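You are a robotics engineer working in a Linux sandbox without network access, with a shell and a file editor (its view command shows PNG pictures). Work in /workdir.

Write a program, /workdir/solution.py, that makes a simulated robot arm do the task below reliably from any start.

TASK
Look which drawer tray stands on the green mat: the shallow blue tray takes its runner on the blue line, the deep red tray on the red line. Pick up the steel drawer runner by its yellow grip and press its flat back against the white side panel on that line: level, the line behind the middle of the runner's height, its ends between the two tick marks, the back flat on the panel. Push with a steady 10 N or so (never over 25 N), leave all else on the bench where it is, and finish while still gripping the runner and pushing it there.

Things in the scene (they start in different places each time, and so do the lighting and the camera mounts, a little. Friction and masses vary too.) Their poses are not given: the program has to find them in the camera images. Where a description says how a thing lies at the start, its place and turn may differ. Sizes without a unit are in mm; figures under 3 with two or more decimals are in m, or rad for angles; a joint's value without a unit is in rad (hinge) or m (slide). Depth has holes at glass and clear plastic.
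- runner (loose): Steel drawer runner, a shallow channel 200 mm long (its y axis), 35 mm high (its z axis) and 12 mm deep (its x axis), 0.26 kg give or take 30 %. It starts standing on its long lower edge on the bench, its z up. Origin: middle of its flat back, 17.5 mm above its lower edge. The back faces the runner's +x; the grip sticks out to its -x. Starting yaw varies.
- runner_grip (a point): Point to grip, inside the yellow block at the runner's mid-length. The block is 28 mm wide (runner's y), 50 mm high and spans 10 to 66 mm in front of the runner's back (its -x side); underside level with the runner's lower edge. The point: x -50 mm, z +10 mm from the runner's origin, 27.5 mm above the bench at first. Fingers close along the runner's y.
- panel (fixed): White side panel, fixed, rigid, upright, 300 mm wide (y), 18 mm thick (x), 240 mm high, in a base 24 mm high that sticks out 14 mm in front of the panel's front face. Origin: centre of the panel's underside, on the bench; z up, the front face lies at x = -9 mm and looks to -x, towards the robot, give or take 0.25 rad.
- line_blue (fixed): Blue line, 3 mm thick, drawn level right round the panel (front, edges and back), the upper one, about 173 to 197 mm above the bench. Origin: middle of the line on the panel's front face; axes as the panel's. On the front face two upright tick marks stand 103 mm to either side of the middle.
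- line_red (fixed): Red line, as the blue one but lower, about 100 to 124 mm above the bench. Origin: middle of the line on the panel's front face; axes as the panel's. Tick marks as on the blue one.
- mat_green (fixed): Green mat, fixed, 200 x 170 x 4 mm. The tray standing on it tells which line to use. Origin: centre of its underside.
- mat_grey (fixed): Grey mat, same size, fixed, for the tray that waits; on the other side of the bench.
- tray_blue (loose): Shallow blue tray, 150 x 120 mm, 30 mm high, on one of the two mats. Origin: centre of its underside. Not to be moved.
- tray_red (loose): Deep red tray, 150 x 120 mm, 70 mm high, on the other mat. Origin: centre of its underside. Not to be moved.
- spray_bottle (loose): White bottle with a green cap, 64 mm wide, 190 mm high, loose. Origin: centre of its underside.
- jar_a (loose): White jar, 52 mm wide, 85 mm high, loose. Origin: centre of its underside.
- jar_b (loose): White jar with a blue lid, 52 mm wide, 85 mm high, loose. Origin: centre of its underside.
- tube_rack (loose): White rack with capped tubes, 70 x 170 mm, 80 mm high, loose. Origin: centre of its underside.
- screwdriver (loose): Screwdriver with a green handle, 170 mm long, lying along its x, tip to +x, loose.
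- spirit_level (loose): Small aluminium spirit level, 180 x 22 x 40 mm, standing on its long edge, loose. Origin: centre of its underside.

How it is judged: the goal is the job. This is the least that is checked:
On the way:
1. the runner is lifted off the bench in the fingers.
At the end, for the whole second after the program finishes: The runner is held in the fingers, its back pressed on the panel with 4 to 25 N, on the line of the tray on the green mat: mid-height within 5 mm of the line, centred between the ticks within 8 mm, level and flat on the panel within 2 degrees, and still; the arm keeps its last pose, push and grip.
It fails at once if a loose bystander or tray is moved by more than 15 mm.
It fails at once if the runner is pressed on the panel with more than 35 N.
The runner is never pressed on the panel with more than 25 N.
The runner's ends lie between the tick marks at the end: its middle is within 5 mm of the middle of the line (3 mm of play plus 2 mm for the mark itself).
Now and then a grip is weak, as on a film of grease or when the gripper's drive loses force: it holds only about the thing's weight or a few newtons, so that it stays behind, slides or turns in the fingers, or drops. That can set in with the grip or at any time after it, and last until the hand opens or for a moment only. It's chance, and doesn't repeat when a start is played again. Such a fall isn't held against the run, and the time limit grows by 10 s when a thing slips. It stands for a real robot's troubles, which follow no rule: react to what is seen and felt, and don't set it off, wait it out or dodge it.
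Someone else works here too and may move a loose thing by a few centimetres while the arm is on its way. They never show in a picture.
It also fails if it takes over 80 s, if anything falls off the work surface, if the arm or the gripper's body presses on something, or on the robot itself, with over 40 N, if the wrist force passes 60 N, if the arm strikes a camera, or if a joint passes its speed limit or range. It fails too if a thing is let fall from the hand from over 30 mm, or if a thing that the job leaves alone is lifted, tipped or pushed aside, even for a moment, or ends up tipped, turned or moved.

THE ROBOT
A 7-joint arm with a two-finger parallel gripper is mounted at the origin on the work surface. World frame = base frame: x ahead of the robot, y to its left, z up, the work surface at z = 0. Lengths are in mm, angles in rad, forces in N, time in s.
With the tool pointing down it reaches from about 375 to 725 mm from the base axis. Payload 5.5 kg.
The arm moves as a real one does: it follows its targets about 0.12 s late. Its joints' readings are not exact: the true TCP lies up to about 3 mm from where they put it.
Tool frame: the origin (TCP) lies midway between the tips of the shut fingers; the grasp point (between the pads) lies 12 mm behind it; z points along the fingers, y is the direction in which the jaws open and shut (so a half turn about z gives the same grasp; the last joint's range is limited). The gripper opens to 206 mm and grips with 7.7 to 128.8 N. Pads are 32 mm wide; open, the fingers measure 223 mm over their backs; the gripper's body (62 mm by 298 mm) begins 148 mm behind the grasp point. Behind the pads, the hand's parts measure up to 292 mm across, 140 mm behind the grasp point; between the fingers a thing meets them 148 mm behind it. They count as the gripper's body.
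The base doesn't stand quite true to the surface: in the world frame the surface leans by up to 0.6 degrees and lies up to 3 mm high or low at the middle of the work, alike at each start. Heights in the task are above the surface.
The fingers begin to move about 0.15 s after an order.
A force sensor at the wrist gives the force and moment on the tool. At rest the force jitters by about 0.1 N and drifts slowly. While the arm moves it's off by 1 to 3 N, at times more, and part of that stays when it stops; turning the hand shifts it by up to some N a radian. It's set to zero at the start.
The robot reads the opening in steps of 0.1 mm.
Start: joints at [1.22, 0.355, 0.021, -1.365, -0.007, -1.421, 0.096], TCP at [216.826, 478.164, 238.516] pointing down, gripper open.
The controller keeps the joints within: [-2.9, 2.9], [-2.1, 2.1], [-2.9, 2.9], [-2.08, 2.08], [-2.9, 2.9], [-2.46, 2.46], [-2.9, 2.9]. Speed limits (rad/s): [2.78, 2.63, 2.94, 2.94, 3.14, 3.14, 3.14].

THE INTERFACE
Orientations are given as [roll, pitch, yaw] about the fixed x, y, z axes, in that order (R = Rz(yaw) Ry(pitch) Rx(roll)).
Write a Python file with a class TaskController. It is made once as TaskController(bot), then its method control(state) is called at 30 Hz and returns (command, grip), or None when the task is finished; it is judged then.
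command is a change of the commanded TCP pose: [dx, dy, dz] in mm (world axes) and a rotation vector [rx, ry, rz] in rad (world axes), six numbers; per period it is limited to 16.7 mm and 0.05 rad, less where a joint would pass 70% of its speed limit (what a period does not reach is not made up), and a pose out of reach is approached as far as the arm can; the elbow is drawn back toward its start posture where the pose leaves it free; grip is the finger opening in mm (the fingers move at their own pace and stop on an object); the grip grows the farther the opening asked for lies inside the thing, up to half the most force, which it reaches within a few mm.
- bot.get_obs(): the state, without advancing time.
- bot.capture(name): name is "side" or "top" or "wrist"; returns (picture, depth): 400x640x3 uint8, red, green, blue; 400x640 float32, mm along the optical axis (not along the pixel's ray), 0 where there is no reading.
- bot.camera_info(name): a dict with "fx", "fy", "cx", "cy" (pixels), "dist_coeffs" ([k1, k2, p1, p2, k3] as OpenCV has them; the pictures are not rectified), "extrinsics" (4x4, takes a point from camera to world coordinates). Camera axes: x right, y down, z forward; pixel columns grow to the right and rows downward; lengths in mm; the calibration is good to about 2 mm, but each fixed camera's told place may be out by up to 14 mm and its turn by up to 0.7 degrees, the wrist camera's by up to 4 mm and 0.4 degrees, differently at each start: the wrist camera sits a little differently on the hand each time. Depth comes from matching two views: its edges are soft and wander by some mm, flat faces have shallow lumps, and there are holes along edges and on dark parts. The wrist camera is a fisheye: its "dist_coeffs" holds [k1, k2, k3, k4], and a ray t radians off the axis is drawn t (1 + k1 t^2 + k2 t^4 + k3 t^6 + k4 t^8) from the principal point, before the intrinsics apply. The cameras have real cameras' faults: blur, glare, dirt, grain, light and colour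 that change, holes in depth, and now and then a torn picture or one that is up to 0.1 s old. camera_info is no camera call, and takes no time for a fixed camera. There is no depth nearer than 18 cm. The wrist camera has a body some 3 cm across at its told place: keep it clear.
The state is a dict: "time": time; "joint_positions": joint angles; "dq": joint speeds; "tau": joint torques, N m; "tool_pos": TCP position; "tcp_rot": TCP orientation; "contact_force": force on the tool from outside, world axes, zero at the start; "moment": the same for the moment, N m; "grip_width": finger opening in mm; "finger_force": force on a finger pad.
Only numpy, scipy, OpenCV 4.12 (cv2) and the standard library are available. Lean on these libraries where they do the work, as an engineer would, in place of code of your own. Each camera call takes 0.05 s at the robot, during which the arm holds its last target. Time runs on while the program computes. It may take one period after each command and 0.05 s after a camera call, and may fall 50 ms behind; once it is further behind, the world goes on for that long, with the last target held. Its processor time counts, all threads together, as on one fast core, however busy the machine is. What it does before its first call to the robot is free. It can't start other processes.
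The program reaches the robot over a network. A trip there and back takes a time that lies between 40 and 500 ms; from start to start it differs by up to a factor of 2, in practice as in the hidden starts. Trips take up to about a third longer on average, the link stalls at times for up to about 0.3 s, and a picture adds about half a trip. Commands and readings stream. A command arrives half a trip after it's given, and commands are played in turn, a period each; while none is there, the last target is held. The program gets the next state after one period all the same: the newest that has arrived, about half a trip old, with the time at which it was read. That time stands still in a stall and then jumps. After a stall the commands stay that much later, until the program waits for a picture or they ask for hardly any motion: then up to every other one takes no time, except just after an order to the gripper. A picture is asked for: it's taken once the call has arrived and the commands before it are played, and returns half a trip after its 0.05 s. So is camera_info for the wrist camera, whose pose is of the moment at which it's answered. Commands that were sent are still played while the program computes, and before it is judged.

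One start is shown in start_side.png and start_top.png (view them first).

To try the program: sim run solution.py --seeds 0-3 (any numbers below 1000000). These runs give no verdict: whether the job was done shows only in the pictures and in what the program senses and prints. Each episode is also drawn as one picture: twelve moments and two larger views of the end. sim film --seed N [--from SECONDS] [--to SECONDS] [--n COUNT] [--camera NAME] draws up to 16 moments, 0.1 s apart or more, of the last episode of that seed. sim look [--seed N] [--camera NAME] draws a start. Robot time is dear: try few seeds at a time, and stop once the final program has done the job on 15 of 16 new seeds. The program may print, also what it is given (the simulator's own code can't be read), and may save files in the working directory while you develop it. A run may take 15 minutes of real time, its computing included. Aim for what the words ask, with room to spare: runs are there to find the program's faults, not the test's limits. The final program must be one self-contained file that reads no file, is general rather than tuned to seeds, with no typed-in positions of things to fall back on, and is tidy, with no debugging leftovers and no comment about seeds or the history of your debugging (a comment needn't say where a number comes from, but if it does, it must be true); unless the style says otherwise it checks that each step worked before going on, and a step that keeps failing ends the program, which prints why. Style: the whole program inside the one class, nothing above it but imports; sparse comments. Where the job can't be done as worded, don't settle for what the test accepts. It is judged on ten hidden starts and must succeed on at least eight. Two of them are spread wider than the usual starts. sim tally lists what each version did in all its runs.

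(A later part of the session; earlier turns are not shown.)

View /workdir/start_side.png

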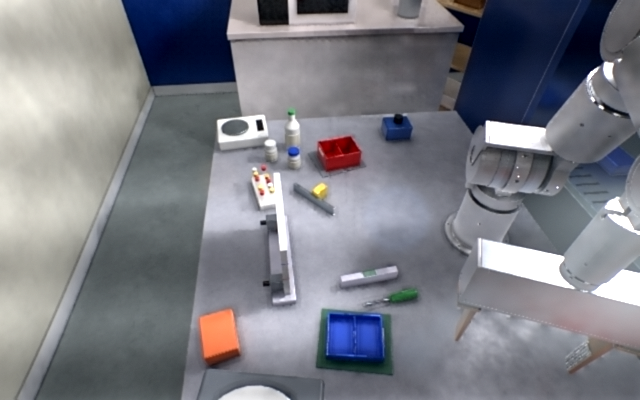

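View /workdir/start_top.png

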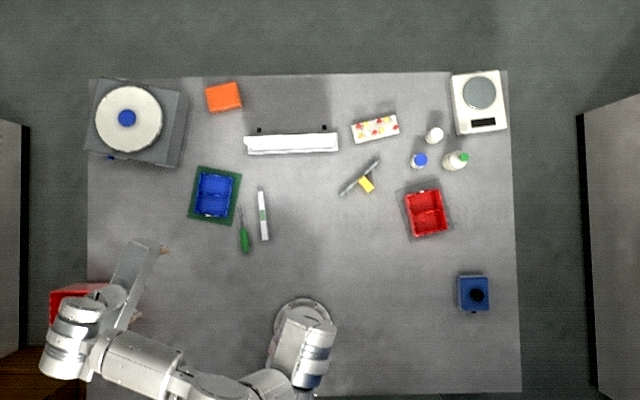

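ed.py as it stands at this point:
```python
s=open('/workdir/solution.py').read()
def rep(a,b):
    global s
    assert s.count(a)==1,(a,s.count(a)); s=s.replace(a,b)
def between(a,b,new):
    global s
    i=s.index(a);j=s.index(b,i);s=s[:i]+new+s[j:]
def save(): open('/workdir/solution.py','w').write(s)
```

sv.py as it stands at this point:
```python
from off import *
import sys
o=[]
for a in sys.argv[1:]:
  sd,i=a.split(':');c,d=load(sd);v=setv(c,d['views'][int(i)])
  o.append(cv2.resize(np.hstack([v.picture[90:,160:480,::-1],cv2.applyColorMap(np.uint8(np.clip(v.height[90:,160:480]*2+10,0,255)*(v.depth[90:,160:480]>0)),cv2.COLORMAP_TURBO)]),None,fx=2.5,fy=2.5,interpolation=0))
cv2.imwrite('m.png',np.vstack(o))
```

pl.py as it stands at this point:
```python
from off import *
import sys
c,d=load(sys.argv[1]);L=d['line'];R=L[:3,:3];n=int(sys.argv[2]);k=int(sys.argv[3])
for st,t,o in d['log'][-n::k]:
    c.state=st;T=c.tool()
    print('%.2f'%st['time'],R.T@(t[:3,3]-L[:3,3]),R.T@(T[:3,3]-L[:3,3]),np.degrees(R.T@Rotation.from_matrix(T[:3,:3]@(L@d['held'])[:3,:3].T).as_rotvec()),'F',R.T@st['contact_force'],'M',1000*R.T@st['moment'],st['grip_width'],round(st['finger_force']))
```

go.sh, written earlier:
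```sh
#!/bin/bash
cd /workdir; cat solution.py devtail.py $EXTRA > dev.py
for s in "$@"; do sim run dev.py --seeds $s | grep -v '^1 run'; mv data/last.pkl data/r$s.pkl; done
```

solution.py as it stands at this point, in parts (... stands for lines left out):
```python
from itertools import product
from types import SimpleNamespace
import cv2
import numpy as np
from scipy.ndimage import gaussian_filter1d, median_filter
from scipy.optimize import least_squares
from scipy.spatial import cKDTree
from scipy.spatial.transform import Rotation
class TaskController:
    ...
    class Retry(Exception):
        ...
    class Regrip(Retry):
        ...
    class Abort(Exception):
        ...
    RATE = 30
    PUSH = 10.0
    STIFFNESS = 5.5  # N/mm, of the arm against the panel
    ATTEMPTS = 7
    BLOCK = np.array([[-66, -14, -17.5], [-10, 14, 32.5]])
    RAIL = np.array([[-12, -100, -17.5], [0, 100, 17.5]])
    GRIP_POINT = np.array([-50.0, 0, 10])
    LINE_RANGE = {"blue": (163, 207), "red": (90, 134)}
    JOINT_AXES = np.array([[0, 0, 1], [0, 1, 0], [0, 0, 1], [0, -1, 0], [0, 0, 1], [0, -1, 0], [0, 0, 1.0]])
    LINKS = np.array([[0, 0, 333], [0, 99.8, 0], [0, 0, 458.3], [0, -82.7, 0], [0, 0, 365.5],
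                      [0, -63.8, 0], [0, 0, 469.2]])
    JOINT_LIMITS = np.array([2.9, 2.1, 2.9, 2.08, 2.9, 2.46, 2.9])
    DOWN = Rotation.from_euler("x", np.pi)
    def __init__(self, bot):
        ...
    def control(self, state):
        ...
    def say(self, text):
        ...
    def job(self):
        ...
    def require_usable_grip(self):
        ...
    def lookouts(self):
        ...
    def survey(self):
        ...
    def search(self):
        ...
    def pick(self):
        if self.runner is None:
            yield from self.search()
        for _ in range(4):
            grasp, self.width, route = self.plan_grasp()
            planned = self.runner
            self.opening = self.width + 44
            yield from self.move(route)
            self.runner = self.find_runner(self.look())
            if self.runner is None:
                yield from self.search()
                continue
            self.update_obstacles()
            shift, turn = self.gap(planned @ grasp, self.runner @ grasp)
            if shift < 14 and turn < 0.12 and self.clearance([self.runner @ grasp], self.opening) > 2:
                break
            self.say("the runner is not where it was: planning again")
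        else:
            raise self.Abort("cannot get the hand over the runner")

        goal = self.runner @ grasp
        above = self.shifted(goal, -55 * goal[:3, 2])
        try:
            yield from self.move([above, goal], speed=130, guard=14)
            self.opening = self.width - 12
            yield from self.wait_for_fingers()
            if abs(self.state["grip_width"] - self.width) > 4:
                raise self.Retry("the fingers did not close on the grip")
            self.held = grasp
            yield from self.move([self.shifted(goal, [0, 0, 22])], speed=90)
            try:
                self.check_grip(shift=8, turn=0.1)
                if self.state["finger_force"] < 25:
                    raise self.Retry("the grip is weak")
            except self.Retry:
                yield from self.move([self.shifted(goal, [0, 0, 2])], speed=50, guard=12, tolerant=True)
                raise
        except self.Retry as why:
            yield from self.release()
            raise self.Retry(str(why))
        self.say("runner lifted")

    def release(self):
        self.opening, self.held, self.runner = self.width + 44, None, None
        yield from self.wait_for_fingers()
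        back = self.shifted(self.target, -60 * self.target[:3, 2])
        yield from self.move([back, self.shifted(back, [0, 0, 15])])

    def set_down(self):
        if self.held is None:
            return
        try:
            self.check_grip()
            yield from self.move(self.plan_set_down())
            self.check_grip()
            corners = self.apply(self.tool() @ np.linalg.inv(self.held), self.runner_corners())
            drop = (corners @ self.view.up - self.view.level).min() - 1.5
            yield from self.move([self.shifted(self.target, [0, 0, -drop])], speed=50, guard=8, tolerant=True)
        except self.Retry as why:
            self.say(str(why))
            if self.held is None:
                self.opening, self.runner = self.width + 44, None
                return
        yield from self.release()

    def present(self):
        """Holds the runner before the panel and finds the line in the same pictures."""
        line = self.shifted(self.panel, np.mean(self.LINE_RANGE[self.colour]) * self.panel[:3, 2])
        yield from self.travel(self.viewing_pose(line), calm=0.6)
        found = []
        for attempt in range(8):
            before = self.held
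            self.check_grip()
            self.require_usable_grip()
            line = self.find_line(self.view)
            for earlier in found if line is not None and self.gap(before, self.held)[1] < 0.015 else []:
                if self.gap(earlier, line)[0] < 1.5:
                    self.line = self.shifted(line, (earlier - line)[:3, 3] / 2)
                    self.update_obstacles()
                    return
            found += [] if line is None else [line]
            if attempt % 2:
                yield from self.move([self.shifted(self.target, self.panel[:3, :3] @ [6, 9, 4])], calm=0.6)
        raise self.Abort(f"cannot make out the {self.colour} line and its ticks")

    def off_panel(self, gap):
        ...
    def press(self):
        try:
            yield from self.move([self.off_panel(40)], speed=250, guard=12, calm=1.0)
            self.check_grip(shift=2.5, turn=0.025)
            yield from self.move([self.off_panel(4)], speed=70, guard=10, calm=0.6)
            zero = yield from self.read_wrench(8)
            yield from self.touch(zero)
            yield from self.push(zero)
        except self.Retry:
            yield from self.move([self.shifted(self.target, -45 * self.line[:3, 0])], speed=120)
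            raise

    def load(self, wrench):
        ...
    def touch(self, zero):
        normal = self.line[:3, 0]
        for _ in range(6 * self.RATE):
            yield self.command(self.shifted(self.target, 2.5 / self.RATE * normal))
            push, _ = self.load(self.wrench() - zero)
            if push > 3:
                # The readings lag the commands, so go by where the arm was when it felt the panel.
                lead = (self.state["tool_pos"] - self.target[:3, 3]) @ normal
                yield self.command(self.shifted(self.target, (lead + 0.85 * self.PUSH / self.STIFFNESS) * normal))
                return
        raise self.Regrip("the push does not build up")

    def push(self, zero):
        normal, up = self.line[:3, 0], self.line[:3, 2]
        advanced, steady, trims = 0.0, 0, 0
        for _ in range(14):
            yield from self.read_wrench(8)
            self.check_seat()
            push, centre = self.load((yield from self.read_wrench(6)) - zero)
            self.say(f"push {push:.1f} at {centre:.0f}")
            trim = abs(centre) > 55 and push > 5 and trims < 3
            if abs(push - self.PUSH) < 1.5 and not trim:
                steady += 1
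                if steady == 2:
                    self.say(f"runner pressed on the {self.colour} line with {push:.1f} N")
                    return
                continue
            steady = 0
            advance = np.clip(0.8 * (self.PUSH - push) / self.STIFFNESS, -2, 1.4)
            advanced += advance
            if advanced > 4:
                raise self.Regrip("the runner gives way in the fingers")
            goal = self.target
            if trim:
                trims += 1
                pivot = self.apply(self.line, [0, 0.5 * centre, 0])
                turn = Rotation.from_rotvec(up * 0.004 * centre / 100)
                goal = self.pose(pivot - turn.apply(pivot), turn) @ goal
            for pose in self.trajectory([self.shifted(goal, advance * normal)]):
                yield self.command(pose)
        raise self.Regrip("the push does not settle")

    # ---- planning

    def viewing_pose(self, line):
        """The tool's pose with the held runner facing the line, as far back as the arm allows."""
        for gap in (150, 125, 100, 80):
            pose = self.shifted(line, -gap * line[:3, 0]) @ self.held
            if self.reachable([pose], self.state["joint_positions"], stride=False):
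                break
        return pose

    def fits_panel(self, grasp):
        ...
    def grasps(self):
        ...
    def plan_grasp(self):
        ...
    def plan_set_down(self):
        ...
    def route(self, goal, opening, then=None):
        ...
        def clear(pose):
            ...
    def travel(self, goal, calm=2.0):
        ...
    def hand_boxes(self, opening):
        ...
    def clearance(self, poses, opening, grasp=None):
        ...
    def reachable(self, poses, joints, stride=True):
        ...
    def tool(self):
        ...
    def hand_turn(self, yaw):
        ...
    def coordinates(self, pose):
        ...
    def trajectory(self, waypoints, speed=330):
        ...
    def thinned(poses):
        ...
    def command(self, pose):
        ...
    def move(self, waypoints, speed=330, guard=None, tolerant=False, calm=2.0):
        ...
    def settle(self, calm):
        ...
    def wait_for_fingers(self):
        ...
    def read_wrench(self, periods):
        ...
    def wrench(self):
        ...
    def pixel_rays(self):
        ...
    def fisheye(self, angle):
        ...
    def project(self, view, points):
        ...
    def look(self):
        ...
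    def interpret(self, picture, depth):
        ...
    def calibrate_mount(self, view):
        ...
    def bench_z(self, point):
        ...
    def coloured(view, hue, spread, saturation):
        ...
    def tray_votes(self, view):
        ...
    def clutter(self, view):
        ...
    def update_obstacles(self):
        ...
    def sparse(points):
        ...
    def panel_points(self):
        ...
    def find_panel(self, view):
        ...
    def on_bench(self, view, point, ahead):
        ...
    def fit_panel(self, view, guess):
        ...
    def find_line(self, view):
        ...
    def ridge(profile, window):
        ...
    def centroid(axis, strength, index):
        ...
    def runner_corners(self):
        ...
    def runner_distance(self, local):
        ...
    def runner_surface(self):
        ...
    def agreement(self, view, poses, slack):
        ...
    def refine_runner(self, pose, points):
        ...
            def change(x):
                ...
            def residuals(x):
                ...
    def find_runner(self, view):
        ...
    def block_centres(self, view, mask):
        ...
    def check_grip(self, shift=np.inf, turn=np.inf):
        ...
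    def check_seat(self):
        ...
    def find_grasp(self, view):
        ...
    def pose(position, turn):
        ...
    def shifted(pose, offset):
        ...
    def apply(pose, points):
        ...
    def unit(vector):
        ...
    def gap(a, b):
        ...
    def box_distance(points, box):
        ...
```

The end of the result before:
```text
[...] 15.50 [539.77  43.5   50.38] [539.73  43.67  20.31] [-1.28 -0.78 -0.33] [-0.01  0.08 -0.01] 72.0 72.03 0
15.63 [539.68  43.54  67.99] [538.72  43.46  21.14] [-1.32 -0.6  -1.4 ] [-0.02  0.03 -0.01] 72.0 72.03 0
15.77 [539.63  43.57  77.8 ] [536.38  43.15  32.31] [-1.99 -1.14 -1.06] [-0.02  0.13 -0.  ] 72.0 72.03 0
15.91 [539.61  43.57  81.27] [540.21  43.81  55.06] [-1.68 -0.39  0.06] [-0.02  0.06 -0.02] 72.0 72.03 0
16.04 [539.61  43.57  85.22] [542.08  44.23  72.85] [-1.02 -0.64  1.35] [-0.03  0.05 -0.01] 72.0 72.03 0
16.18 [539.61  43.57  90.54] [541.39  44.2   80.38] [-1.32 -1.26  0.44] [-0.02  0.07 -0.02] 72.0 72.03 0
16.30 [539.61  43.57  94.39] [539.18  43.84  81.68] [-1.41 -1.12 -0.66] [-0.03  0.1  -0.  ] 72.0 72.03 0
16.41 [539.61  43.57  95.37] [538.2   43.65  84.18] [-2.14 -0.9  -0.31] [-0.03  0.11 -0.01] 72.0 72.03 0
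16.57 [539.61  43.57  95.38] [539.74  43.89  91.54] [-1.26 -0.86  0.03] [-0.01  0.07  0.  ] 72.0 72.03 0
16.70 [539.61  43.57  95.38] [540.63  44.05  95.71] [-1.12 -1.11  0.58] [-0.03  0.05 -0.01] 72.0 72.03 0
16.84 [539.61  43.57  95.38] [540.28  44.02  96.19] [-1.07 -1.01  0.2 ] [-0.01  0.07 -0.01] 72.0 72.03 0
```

```bash
cd /workdir; python3 - <<'E'
from ed import *
between('''            try:
                self.check_grip(shift=8''','''        self.say("runner lifted")''','''            self.check_grip(shift=8, turn=0.1)
            if self.state["finger_force"] < 25:
                raise self.Retry("the grip is weak")
        except self.Retry as why:
            yield from self.release()
            raise self.Retry(str(why))
''')
between("    def release(self)","    def present(",'''    def release(self):
        """Lowers the runner to the bench, however it hangs in the fingers, and lets go."""
        if self.held is not None:
            corners = self.apply(self.target @ np.linalg.inv(self.held), self.runner_corners())
            drop = (corners @ self.view.up - self.view.level).min() - 3
            if drop > 2:
                yield from self.move([self.shifted(self.target, [0, 0, -drop])], speed=60, guard=8, tolerant=True)
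        self.opening, self.held, self.runner = self.width + 44, None, None
        yield from self.wait_for_fingers()
        yield from self.move([self.shifted(self.target, [0, 0, 15] - 60 * self.target[:3, 2])], calm=3)

    def set_down(self):
        try:
            if self.held is not None:
                yield from self.move(self.plan_set_down())
                self.check_grip()
        except self.Retry as why:
            self.say(str(why))
        if self.held is not None:
            yield from self.release()

''')
between("    def push(self, zero)","    # ---- planning",'''    def push(self, zero):
        """Corrects the push in small steps; play in the joints makes it jump, so each step must settle."""
        normal, up = self.line[:3, 0], self.line[:3, 2]
        advanced, trims = 0.0, 0
        for step in range(10):
            yield from self.read_wrench(12)
            self.check_seat()
            band = min(2 + 0.4 * step, 3.5)
            for _ in range(4):
                push, centre = self.load((yield from self.read_wrench(7)) - zero)
                trim = abs(centre) > 65 and push > 7 and trims < 2
                self.say(f"push {push:.1f} at {centre:.0f}")
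                if trim or abs(push - self.PUSH - 0.5) > band:
                    break
            else:
                self.check_seat()
                push, _ = self.load((yield from self.read_wrench(3)) - zero)
                if abs(push - self.PUSH) < 4 and self.state["finger_force"] > 25:
                    self.say(f"runner pressed on the {self.colour} line with {push:.1f} N")
                    return
            advance = np.clip(0.6 * (self.PUSH - push) / self.STIFFNESS, -2, 1)
            advanced += advance
            if advanced > 3 or self.state["finger_force"] < 25:
                raise self.Regrip("the runner gives way in the fingers")
            goal = self.target
            if trim:
                trims += 1
                pivot = self.apply(self.line, [0, 0.5 * centre, 0])
                turn = Rotation.from_rotvec(up * 0.004 * centre / 100)
                goal = self.pose(pivot - turn.apply(pivot), turn) @ goal
            for pose in self.trajectory([self.shifted(goal, advance * normal)]):
                yield self.command(pose)
        raise self.Regrip("the push does not settle")

''')
rep("0.85 * self.PUSH / self.STIFFNESS","self.PUSH / self.STIFFNESS")
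rep('''        except self.Retry:
            yield from self.move([self.shifted(self.target, -45 * self.line[:3, 0])], speed=120)
            raise
''','''        except self.Retry:
            yield from self.move([self.shifted(self.target, -60 * self.line[:3, 0])], speed=150)
            if self.held is not None:
                self.check_grip()
            raise
''')
save()
E
cat > x2.py <<'E'

_B2=TaskController
class TaskController(_B2):
    _done=False
    def present(s):
        yield from _B2.present(s)
        if not s._done:
            s._done=True; o=s.opening; s.opening=29.5
            for i in range(12): yield np.zeros(6)
            s.opening=o
E
EXTRA=x2.py ./go.sh 4 5
```

```text
seed 4: ran (61.41 s, 0.82 s of it while the program computed)
  peaks (forces smoothed over 0.04 s; joint_speed as a share of its limit): {'wrist_N': 17.98, 'joint_speed': 0.37}
  printed:
    [  4.5 s]   v1 runner [591.   -2.   16.2] [  0.1  -0.  -32.8] sc 0.91
    [  4.5 s] the red tray stands on the green mat
    [  7.3 s]   v2 runner [591.6   2.3  16.6] [  0.2   0.2 -33. ] sc 1.00
    [ 11.7 s]   v3 grasp [-50.3   0.   -1.6] [-0.02 -0.26 -0.09] sc 1.00 ff 64
    [ 11.7 s] runner lifted
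    [ 15.1 s]   v4 grasp [-50.2   0.   -1.6] [-0.04 -0.37 -0.14] sc 1.00 ff 64
    [ 15.1 s]   v4 line [706.9  28.3 120.9] [  0.12   0.09 -12.03]
    [ 15.5 s]   v5 grasp [-50.2   0.   -1.7] [-0.05 -0.42 -0.08] sc 1.00 ff 64
    [ 15.5 s]   v5 line [706.9  28.3 120.7] [  0.12   0.09 -12.01]
    [ 19.2 s] the runner fell out of the fingers: trying again
    [ 19.6 s]   v6 runner [467.1  78.   17.1] [ -0.2  -0.1 161.9] sc 0.51
    [ 22.8 s]   v7 runner [540.   55.8  16.8] [ -0.1  -0.1 -16.2] sc 1.00
    [ 22.8 s] the runner is not where it was: planning again
    [ 24.9 s]   v8 runner [540.2  55.7  16.8] [ -0.   -0.1 -16.1] sc 1.00
    [ 29.3 s]   v9 grasp [-34.    0.2  -4.6] [ 0.24 -0.03 89.62] sc 1.00 ff 64
    [ 29.3 s] runner lifted
    [ 29.3 s] this hold does not suit the panel: gripping anew
    [ 32.5 s]   v10 grasp [-34.1   0.2  -4.6] [-0.21 -0.27 89.63] sc 1.00 ff 64
    [ 36.9 s]   v11 runner [503.2 -76.1  16.2] [ 0.  -0.  -9.5] sc 1.00
    [ 40.5 s]   v12 runner [500.7 -75.4  15.9] [ 0.2  0.2 -8.9] sc 1.00
    [ 44.9 s]   v13 grasp [-50.2   0.   -1.6] [ 0.06 -0.48 -0.21] sc 1.00 ff 64
    [ 44.9 s] runner lifted
    [ 48.4 s]   v14 grasp [-50.3   0.   -1.4] [-0.05 -0.23 -0.14] sc 1.00 ff 64
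    [ 48.4 s]   v14 line [706.7  28.4 120.5] [  0.12   0.12 -12.04]
    [ 48.8 s]   v15 grasp [-50.2   0.   -1.6] [ 0.05 -0.57 -0.21] sc 1.00 ff 64
    [ 48.8 s]   v15 line [707.   28.4 121. ] [  0.13   0.07 -12.  ]
    [ 51.2 s]   v16 grasp [-50.2   0.   -1.5] [ 0.04 -0.42 -0.17] sc 1.00 ff 64
    [ 55.6 s] seat 1.8 -0.04 321
    [ 55.8 s] push 14.1 at -12
    [ 57.0 s] seat 1.8 0.18 324
    [ 57.2 s] push 17.0 at -4
    [ 58.3 s] seat 1.4 -0.22 324
    [ 58.6 s] push 9.0 at -19
    [ 58.8 s] push 8.9 at -21
    [ 59.0 s] push 9.0 at -18
    [ 59.3 s] push 8.6 at -23
    [ 59.7 s] seat 1.1 -0.26 324
    [ 59.8 s] runner pressed on the red line with 7.4 N
seed 4 drawn, picture: /workdir/pics/film_13_4.png
seed 5: ran (21.02 s, 0.4 s of it while the program computed)
  peaks (forces smoothed over 0.04 s; joint_speed as a share of its limit): {'wrist_N': 4.16, 'joint_speed': 0.54}
  printed:
    [  4.2 s]   v1 runner [ 507.  -137.7   17.8] [-0.   0.  76.8] sc 1.00
    [  4.2 s] the blue tray stands on the green mat
    [  7.2 s]   v2 runner [ 508.5 -135.8   16.9] [-0.1 -0.  76.8] sc 1.00
    [ 11.3 s]   v3 grasp [-48.6   0.   -2. ] [-0.03 -0.53  0.23] sc 1.00 ff 64
    [ 11.3 s] runner lifted
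    [ 15.1 s]   v4 grasp [-48.4   0.   -2. ] [-0.02 -0.58  0.14] sc 1.00 ff 64
    [ 15.1 s]   v4 line [691.   46.3 183.9] [ 0.05 -0.1  -6.56]
    [ 15.5 s]   v5 grasp [-48.3   0.   -1.9] [ 0.07 -0.3   0.08] sc 1.00 ff 64
    [ 15.5 s]   v5 line [690.5  46.1 183.8] [ 0.02 -0.04 -6.56]
    [ 19.1 s] the runner fell out of the fingers: trying again
    [ 19.5 s]   v6 runner [508.4  53.9  17.9] [  0.1  -0.  -16.6] sc 0.94
    [ 19.5 s] giving up: no clear way to grip the runner
seed 5 drawn, picture: /workdir/pics/film_14_5.png
```

```bash
cd /workdir; python3 sv.py 4:6 4:7 5:6; python3 pl.py 4 200 5 | cut -c1-130
```

View /workdir/m.png

```text
51.46 [-87.19  -0.    -1.6 ] [-90.38   0.29  -2.16] [-0.02 -0.12 -0.04] F [ 0.55  2.8  -3.44] M [ 89.97 147.88 -28.93] 27.78299999
51.62 [-78.78   0.    -1.58] [-90.27   0.22  -2.06] [-0.03 -0.13 -0.05] F [ 0.42  2.61 -3.51] M [ 86.53 140.63 -18.24] 27.78299999
51.80 [-67.71   0.    -1.54] [-90.7   -0.32  -1.88] [-0.07 -0.02 -0.01] F [-0.29  2.44 -3.88] M [ 68.71 270.66 -20.66] 27.78299999
51.96 [-58.4   -0.    -1.51] [-84.64  -0.12   1.37] [ 0.02 -0.27 -0.04] F [-0.77  3.01 -2.54] M [ 81.16 238.71 -29.42] 27.78299999
52.13 [-54.5   0.   -1.5] [-71.68   0.64   0.7 ] [ 0.06 -0.3  -0.11] F [ 0.27  3.13 -2.83] M [104.58 152.75 -21.18] 27.78299999999
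52.27 [-54.16  -0.    -1.5 ] [-63.14   0.44  -1.13] [ 0.03 -0.13 -0.1 ] F [ 0.09  2.48 -3.07] M [ 69.9  122.44 -21.68] 27.78299999
52.47 [-54.16  -0.    -1.5 ] [-54.85   0.28  -1.49] [ 0.02 -0.08 -0.07] F [ 0.37  2.7  -3.24] M [ 75.46  85.41 -23.12] 27.78299999
52.62 [-54.16  -0.    -1.5 ] [-54.15   0.27  -1.32] [-0.   -0.04 -0.01] F [-0.16  2.47 -3.28] M [ 68.46 167.12 -28.91] 27.78299999
52.78 [-54.16  -0.    -1.5 ] [-54.09   0.59  -1.37] [-0.01 -0.04  0.07] F [ 0.18  2.6  -3.1 ] M [ 75.88 153.18 -22.93] 27.78299999
52.92 [-54.16  -0.    -1.5 ] [-53.92   0.68  -1.45] [-0.   -0.04  0.1 ] F [ 0.15  2.64 -2.97] M [ 73.74 164.83 -32.83] 27.78299999
53.12 [-53.74  -0.    -1.5 ] [-53.63   0.58  -1.5 ] [ 0.   -0.05  0.03] F [-0.14  2.47 -3.09] M [ 61.36 165.73 -26.27] 27.78299999
53.28 [-53.32  -0.    -1.5 ] [-53.44   0.59  -1.56] [ 0.   -0.05  0.01] F [-0.19  2.57 -2.96] M [ 83.39 154.15 -20.8 ] 27.78299999
53.44 [-52.91  -0.    -1.5 ] [-53.76   0.44  -1.95] [-0.01 -0.    0.  ] F [ 0.14  2.33 -2.8 ] M [ 62.25 162.92 -20.26] 27.78299999
53.58 [-52.49  -0.    -1.5 ] [-53.62   0.39  -2.04] [-0.01 -0.    0.  ] F [ 0.26  2.36 -2.7 ] M [ 75.43 152.09 -18.33] 27.78299999
53.79 [-52.07  -0.    -1.5 ] [-53.87   0.08  -2.11] [-0.04  0.06  0.  ] F [ 0.09  2.5  -2.94] M [ 80.36 172.2  -18.31] 27.78299999
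53.96 [-51.66  -0.    -1.5 ] [-53.95  -0.07  -2.17] [-0.05  0.09  0.01] F [-0.03  2.76 -3.08] M [ 73.86 152.59 -29.8 ] 27.78299999
54.12 [-51.24  -0.    -1.5 ] [-53.83  -0.16  -2.04] [-0.06  0.1   0.01] F [-0.36  2.55 -3.3 ] M [ 72.3  188.17 -15.03] 27.78299999
54.29 [-50.82  -0.    -1.5 ] [-52.06   0.29  -0.85] [-0.   -0.06  0.  ] F [ 0.07  2.76 -3.09] M [ 90.03 149.05 -13.5 ] 27.78299999
54.44 [-50.41  -0.    -1.5 ] [-51.27   0.43  -0.28] [ 0.02 -0.12 -0.  ] F [ 0.02  2.61 -3.03] M [ 76.   164.88 -21.95] 27.78299999
54.60 [-49.99  -0.    -1.5 ] [-50.97   0.45   0.06] [ 0.02 -0.13 -0.01] F [-1.33  2.76 -3.49] M [  97.57  555.57 -133.21] 27.78299
54.80 [-49.12  -0.    -1.5 ] [-50.92   0.49   0.41] [ 0.03 -0.1  -0.01] F [-5.07  2.7  -3.81] M [  44.37 1741.6  -184.65] 27.78299
54.92 [-49.12  -0.    -1.5 ] [-50.9    0.51   0.62] [ 0.03 -0.08 -0.01] F [-7.19  2.47 -3.98] M [  23.26 2341.44 -199.28] 27.78299
55.12 [-49.12  -0.    -1.5 ] [-50.88   0.52   0.59] [ 0.02  0.   -0.  ] F [-11.37   2.68  -1.15] M [  34.98 3597.72 -214.94] 27.78
55.75 [-49.12  -0.    -1.5 ] [-50.85   0.57   0.34] [ 0.01  0.06 -0.01] F [-13.97   2.26  -0.88] M [ -95.08 4308.21 -210.68] 27.78
55.92 [-49.25  -0.    -1.5 ] [-50.85   0.57   0.33] [ 0.01  0.06 -0.01] F [-14.2    2.35  -0.69] M [-104.67 4317.87 -200.73] 27.78
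56.08 [-49.57  -0.    -1.5 ] [-50.85   0.58   0.34] [ 0.01  0.06 -0.01] F [-13.72   1.7   -1.13] M [-286.03 4209.86 -204.61] 27.78
56.26 [-49.57  -0.    -1.5 ] [-50.84   0.59   0.3 ] [ 0.01  0.07 -0.01] F [-14.05   2.13  -0.82] M [-173.08 4400.97 -213.67] 27.78
56.30 [-49.57  -0.    -1.5 ] [-50.84   0.6    0.29] [ 0.01  0.08 -0.01] F [-14.69   1.99  -0.88] M [-211.18 4499.01 -196.54] 27.78
57.02 [-49.57  -0.    -1.5 ] [-50.82   0.67   0.23] [ 0.01  0.09 -0.02] F [-17.     1.32  -0.82] M [-381.27 5243.04 -149.58] 27.78
57.17 [-49.57  -0.    -1.5 ] [-50.82   0.67   0.23] [ 0.01  0.09 -0.02] F [-16.88   1.34  -0.6 ] M [-376.04 5240.29 -162.79] 27.78
57.30 [-49.95  -0.    -1.5 ] [-50.82   0.68   0.22] [ 0.01  0.09 -0.02] F [-17.04   1.44  -0.65] M [-384.35 5247.38 -163.58] 27.78
57.51 [-50.34  -0.    -1.5 ] [-50.83   0.68   0.22] [ 0.01  0.09 -0.02] F [-16.86   1.26  -0.6 ] M [-380.8  5245.18 -158.42] 27.78
57.68 [-50.34  -0.    -1.5 ] [-50.8    0.81   0.2 ] [ 0.    0.09 -0.01] F [-17.63   0.    -2.66] M [-826.89 5537.26 -200.12] 27.78
57.84 [-50.34  -0.    -1.5 ] [-50.87   0.8    0.11] [ 0.    0.09 -0.02] F [-8.01  2.96 -2.27] M [  87.49 2618.38 -170.58] 27.78299
58.42 [-50.34  -0.    -1.5 ] [-50.87   0.8    0.01] [-0.    0.1  -0.02] F [-9.04  3.08 -1.86] M [ 239.   2817.98 -170.13] 27.78299
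58.60 [-50.34  -0.    -1.5 ] [-50.87   0.8    0.  ] [-0.    0.1  -0.02] F [-8.99  3.18 -1.56] M [ 238.51 2817.15 -157.83] 27.78299
58.73 [-50.34  -0.    -1.5 ] [-50.86   0.8    0.  ] [-0.    0.1  -0.02] F [-8.93  3.31 -1.71] M [ 254.45 2816.1  -172.41] 27.78299
58.92 [-50.34  -0.    -1.5 ] [-50.86   0.79   0.01] [-0.    0.1  -0.02] F [-9.05  3.44 -1.6 ] M [ 257.91 2822.13 -172.9 ] 27.78299
59.08 [-50.34  -0.    -1.5 ] [-50.85   0.79   0.  ] [-0.01  0.1  -0.01] F [-10.45   2.35  -1.33] M [  -1.79 3278.93 -198.63] 27.78
59.27 [-50.34  -0.    -1.5 ] [-50.86   0.79  -0.07] [-0.01  0.1  -0.01] F [-9.11  3.26 -1.49] M [ 252.76 2836.41 -196.32] 27.78299
```

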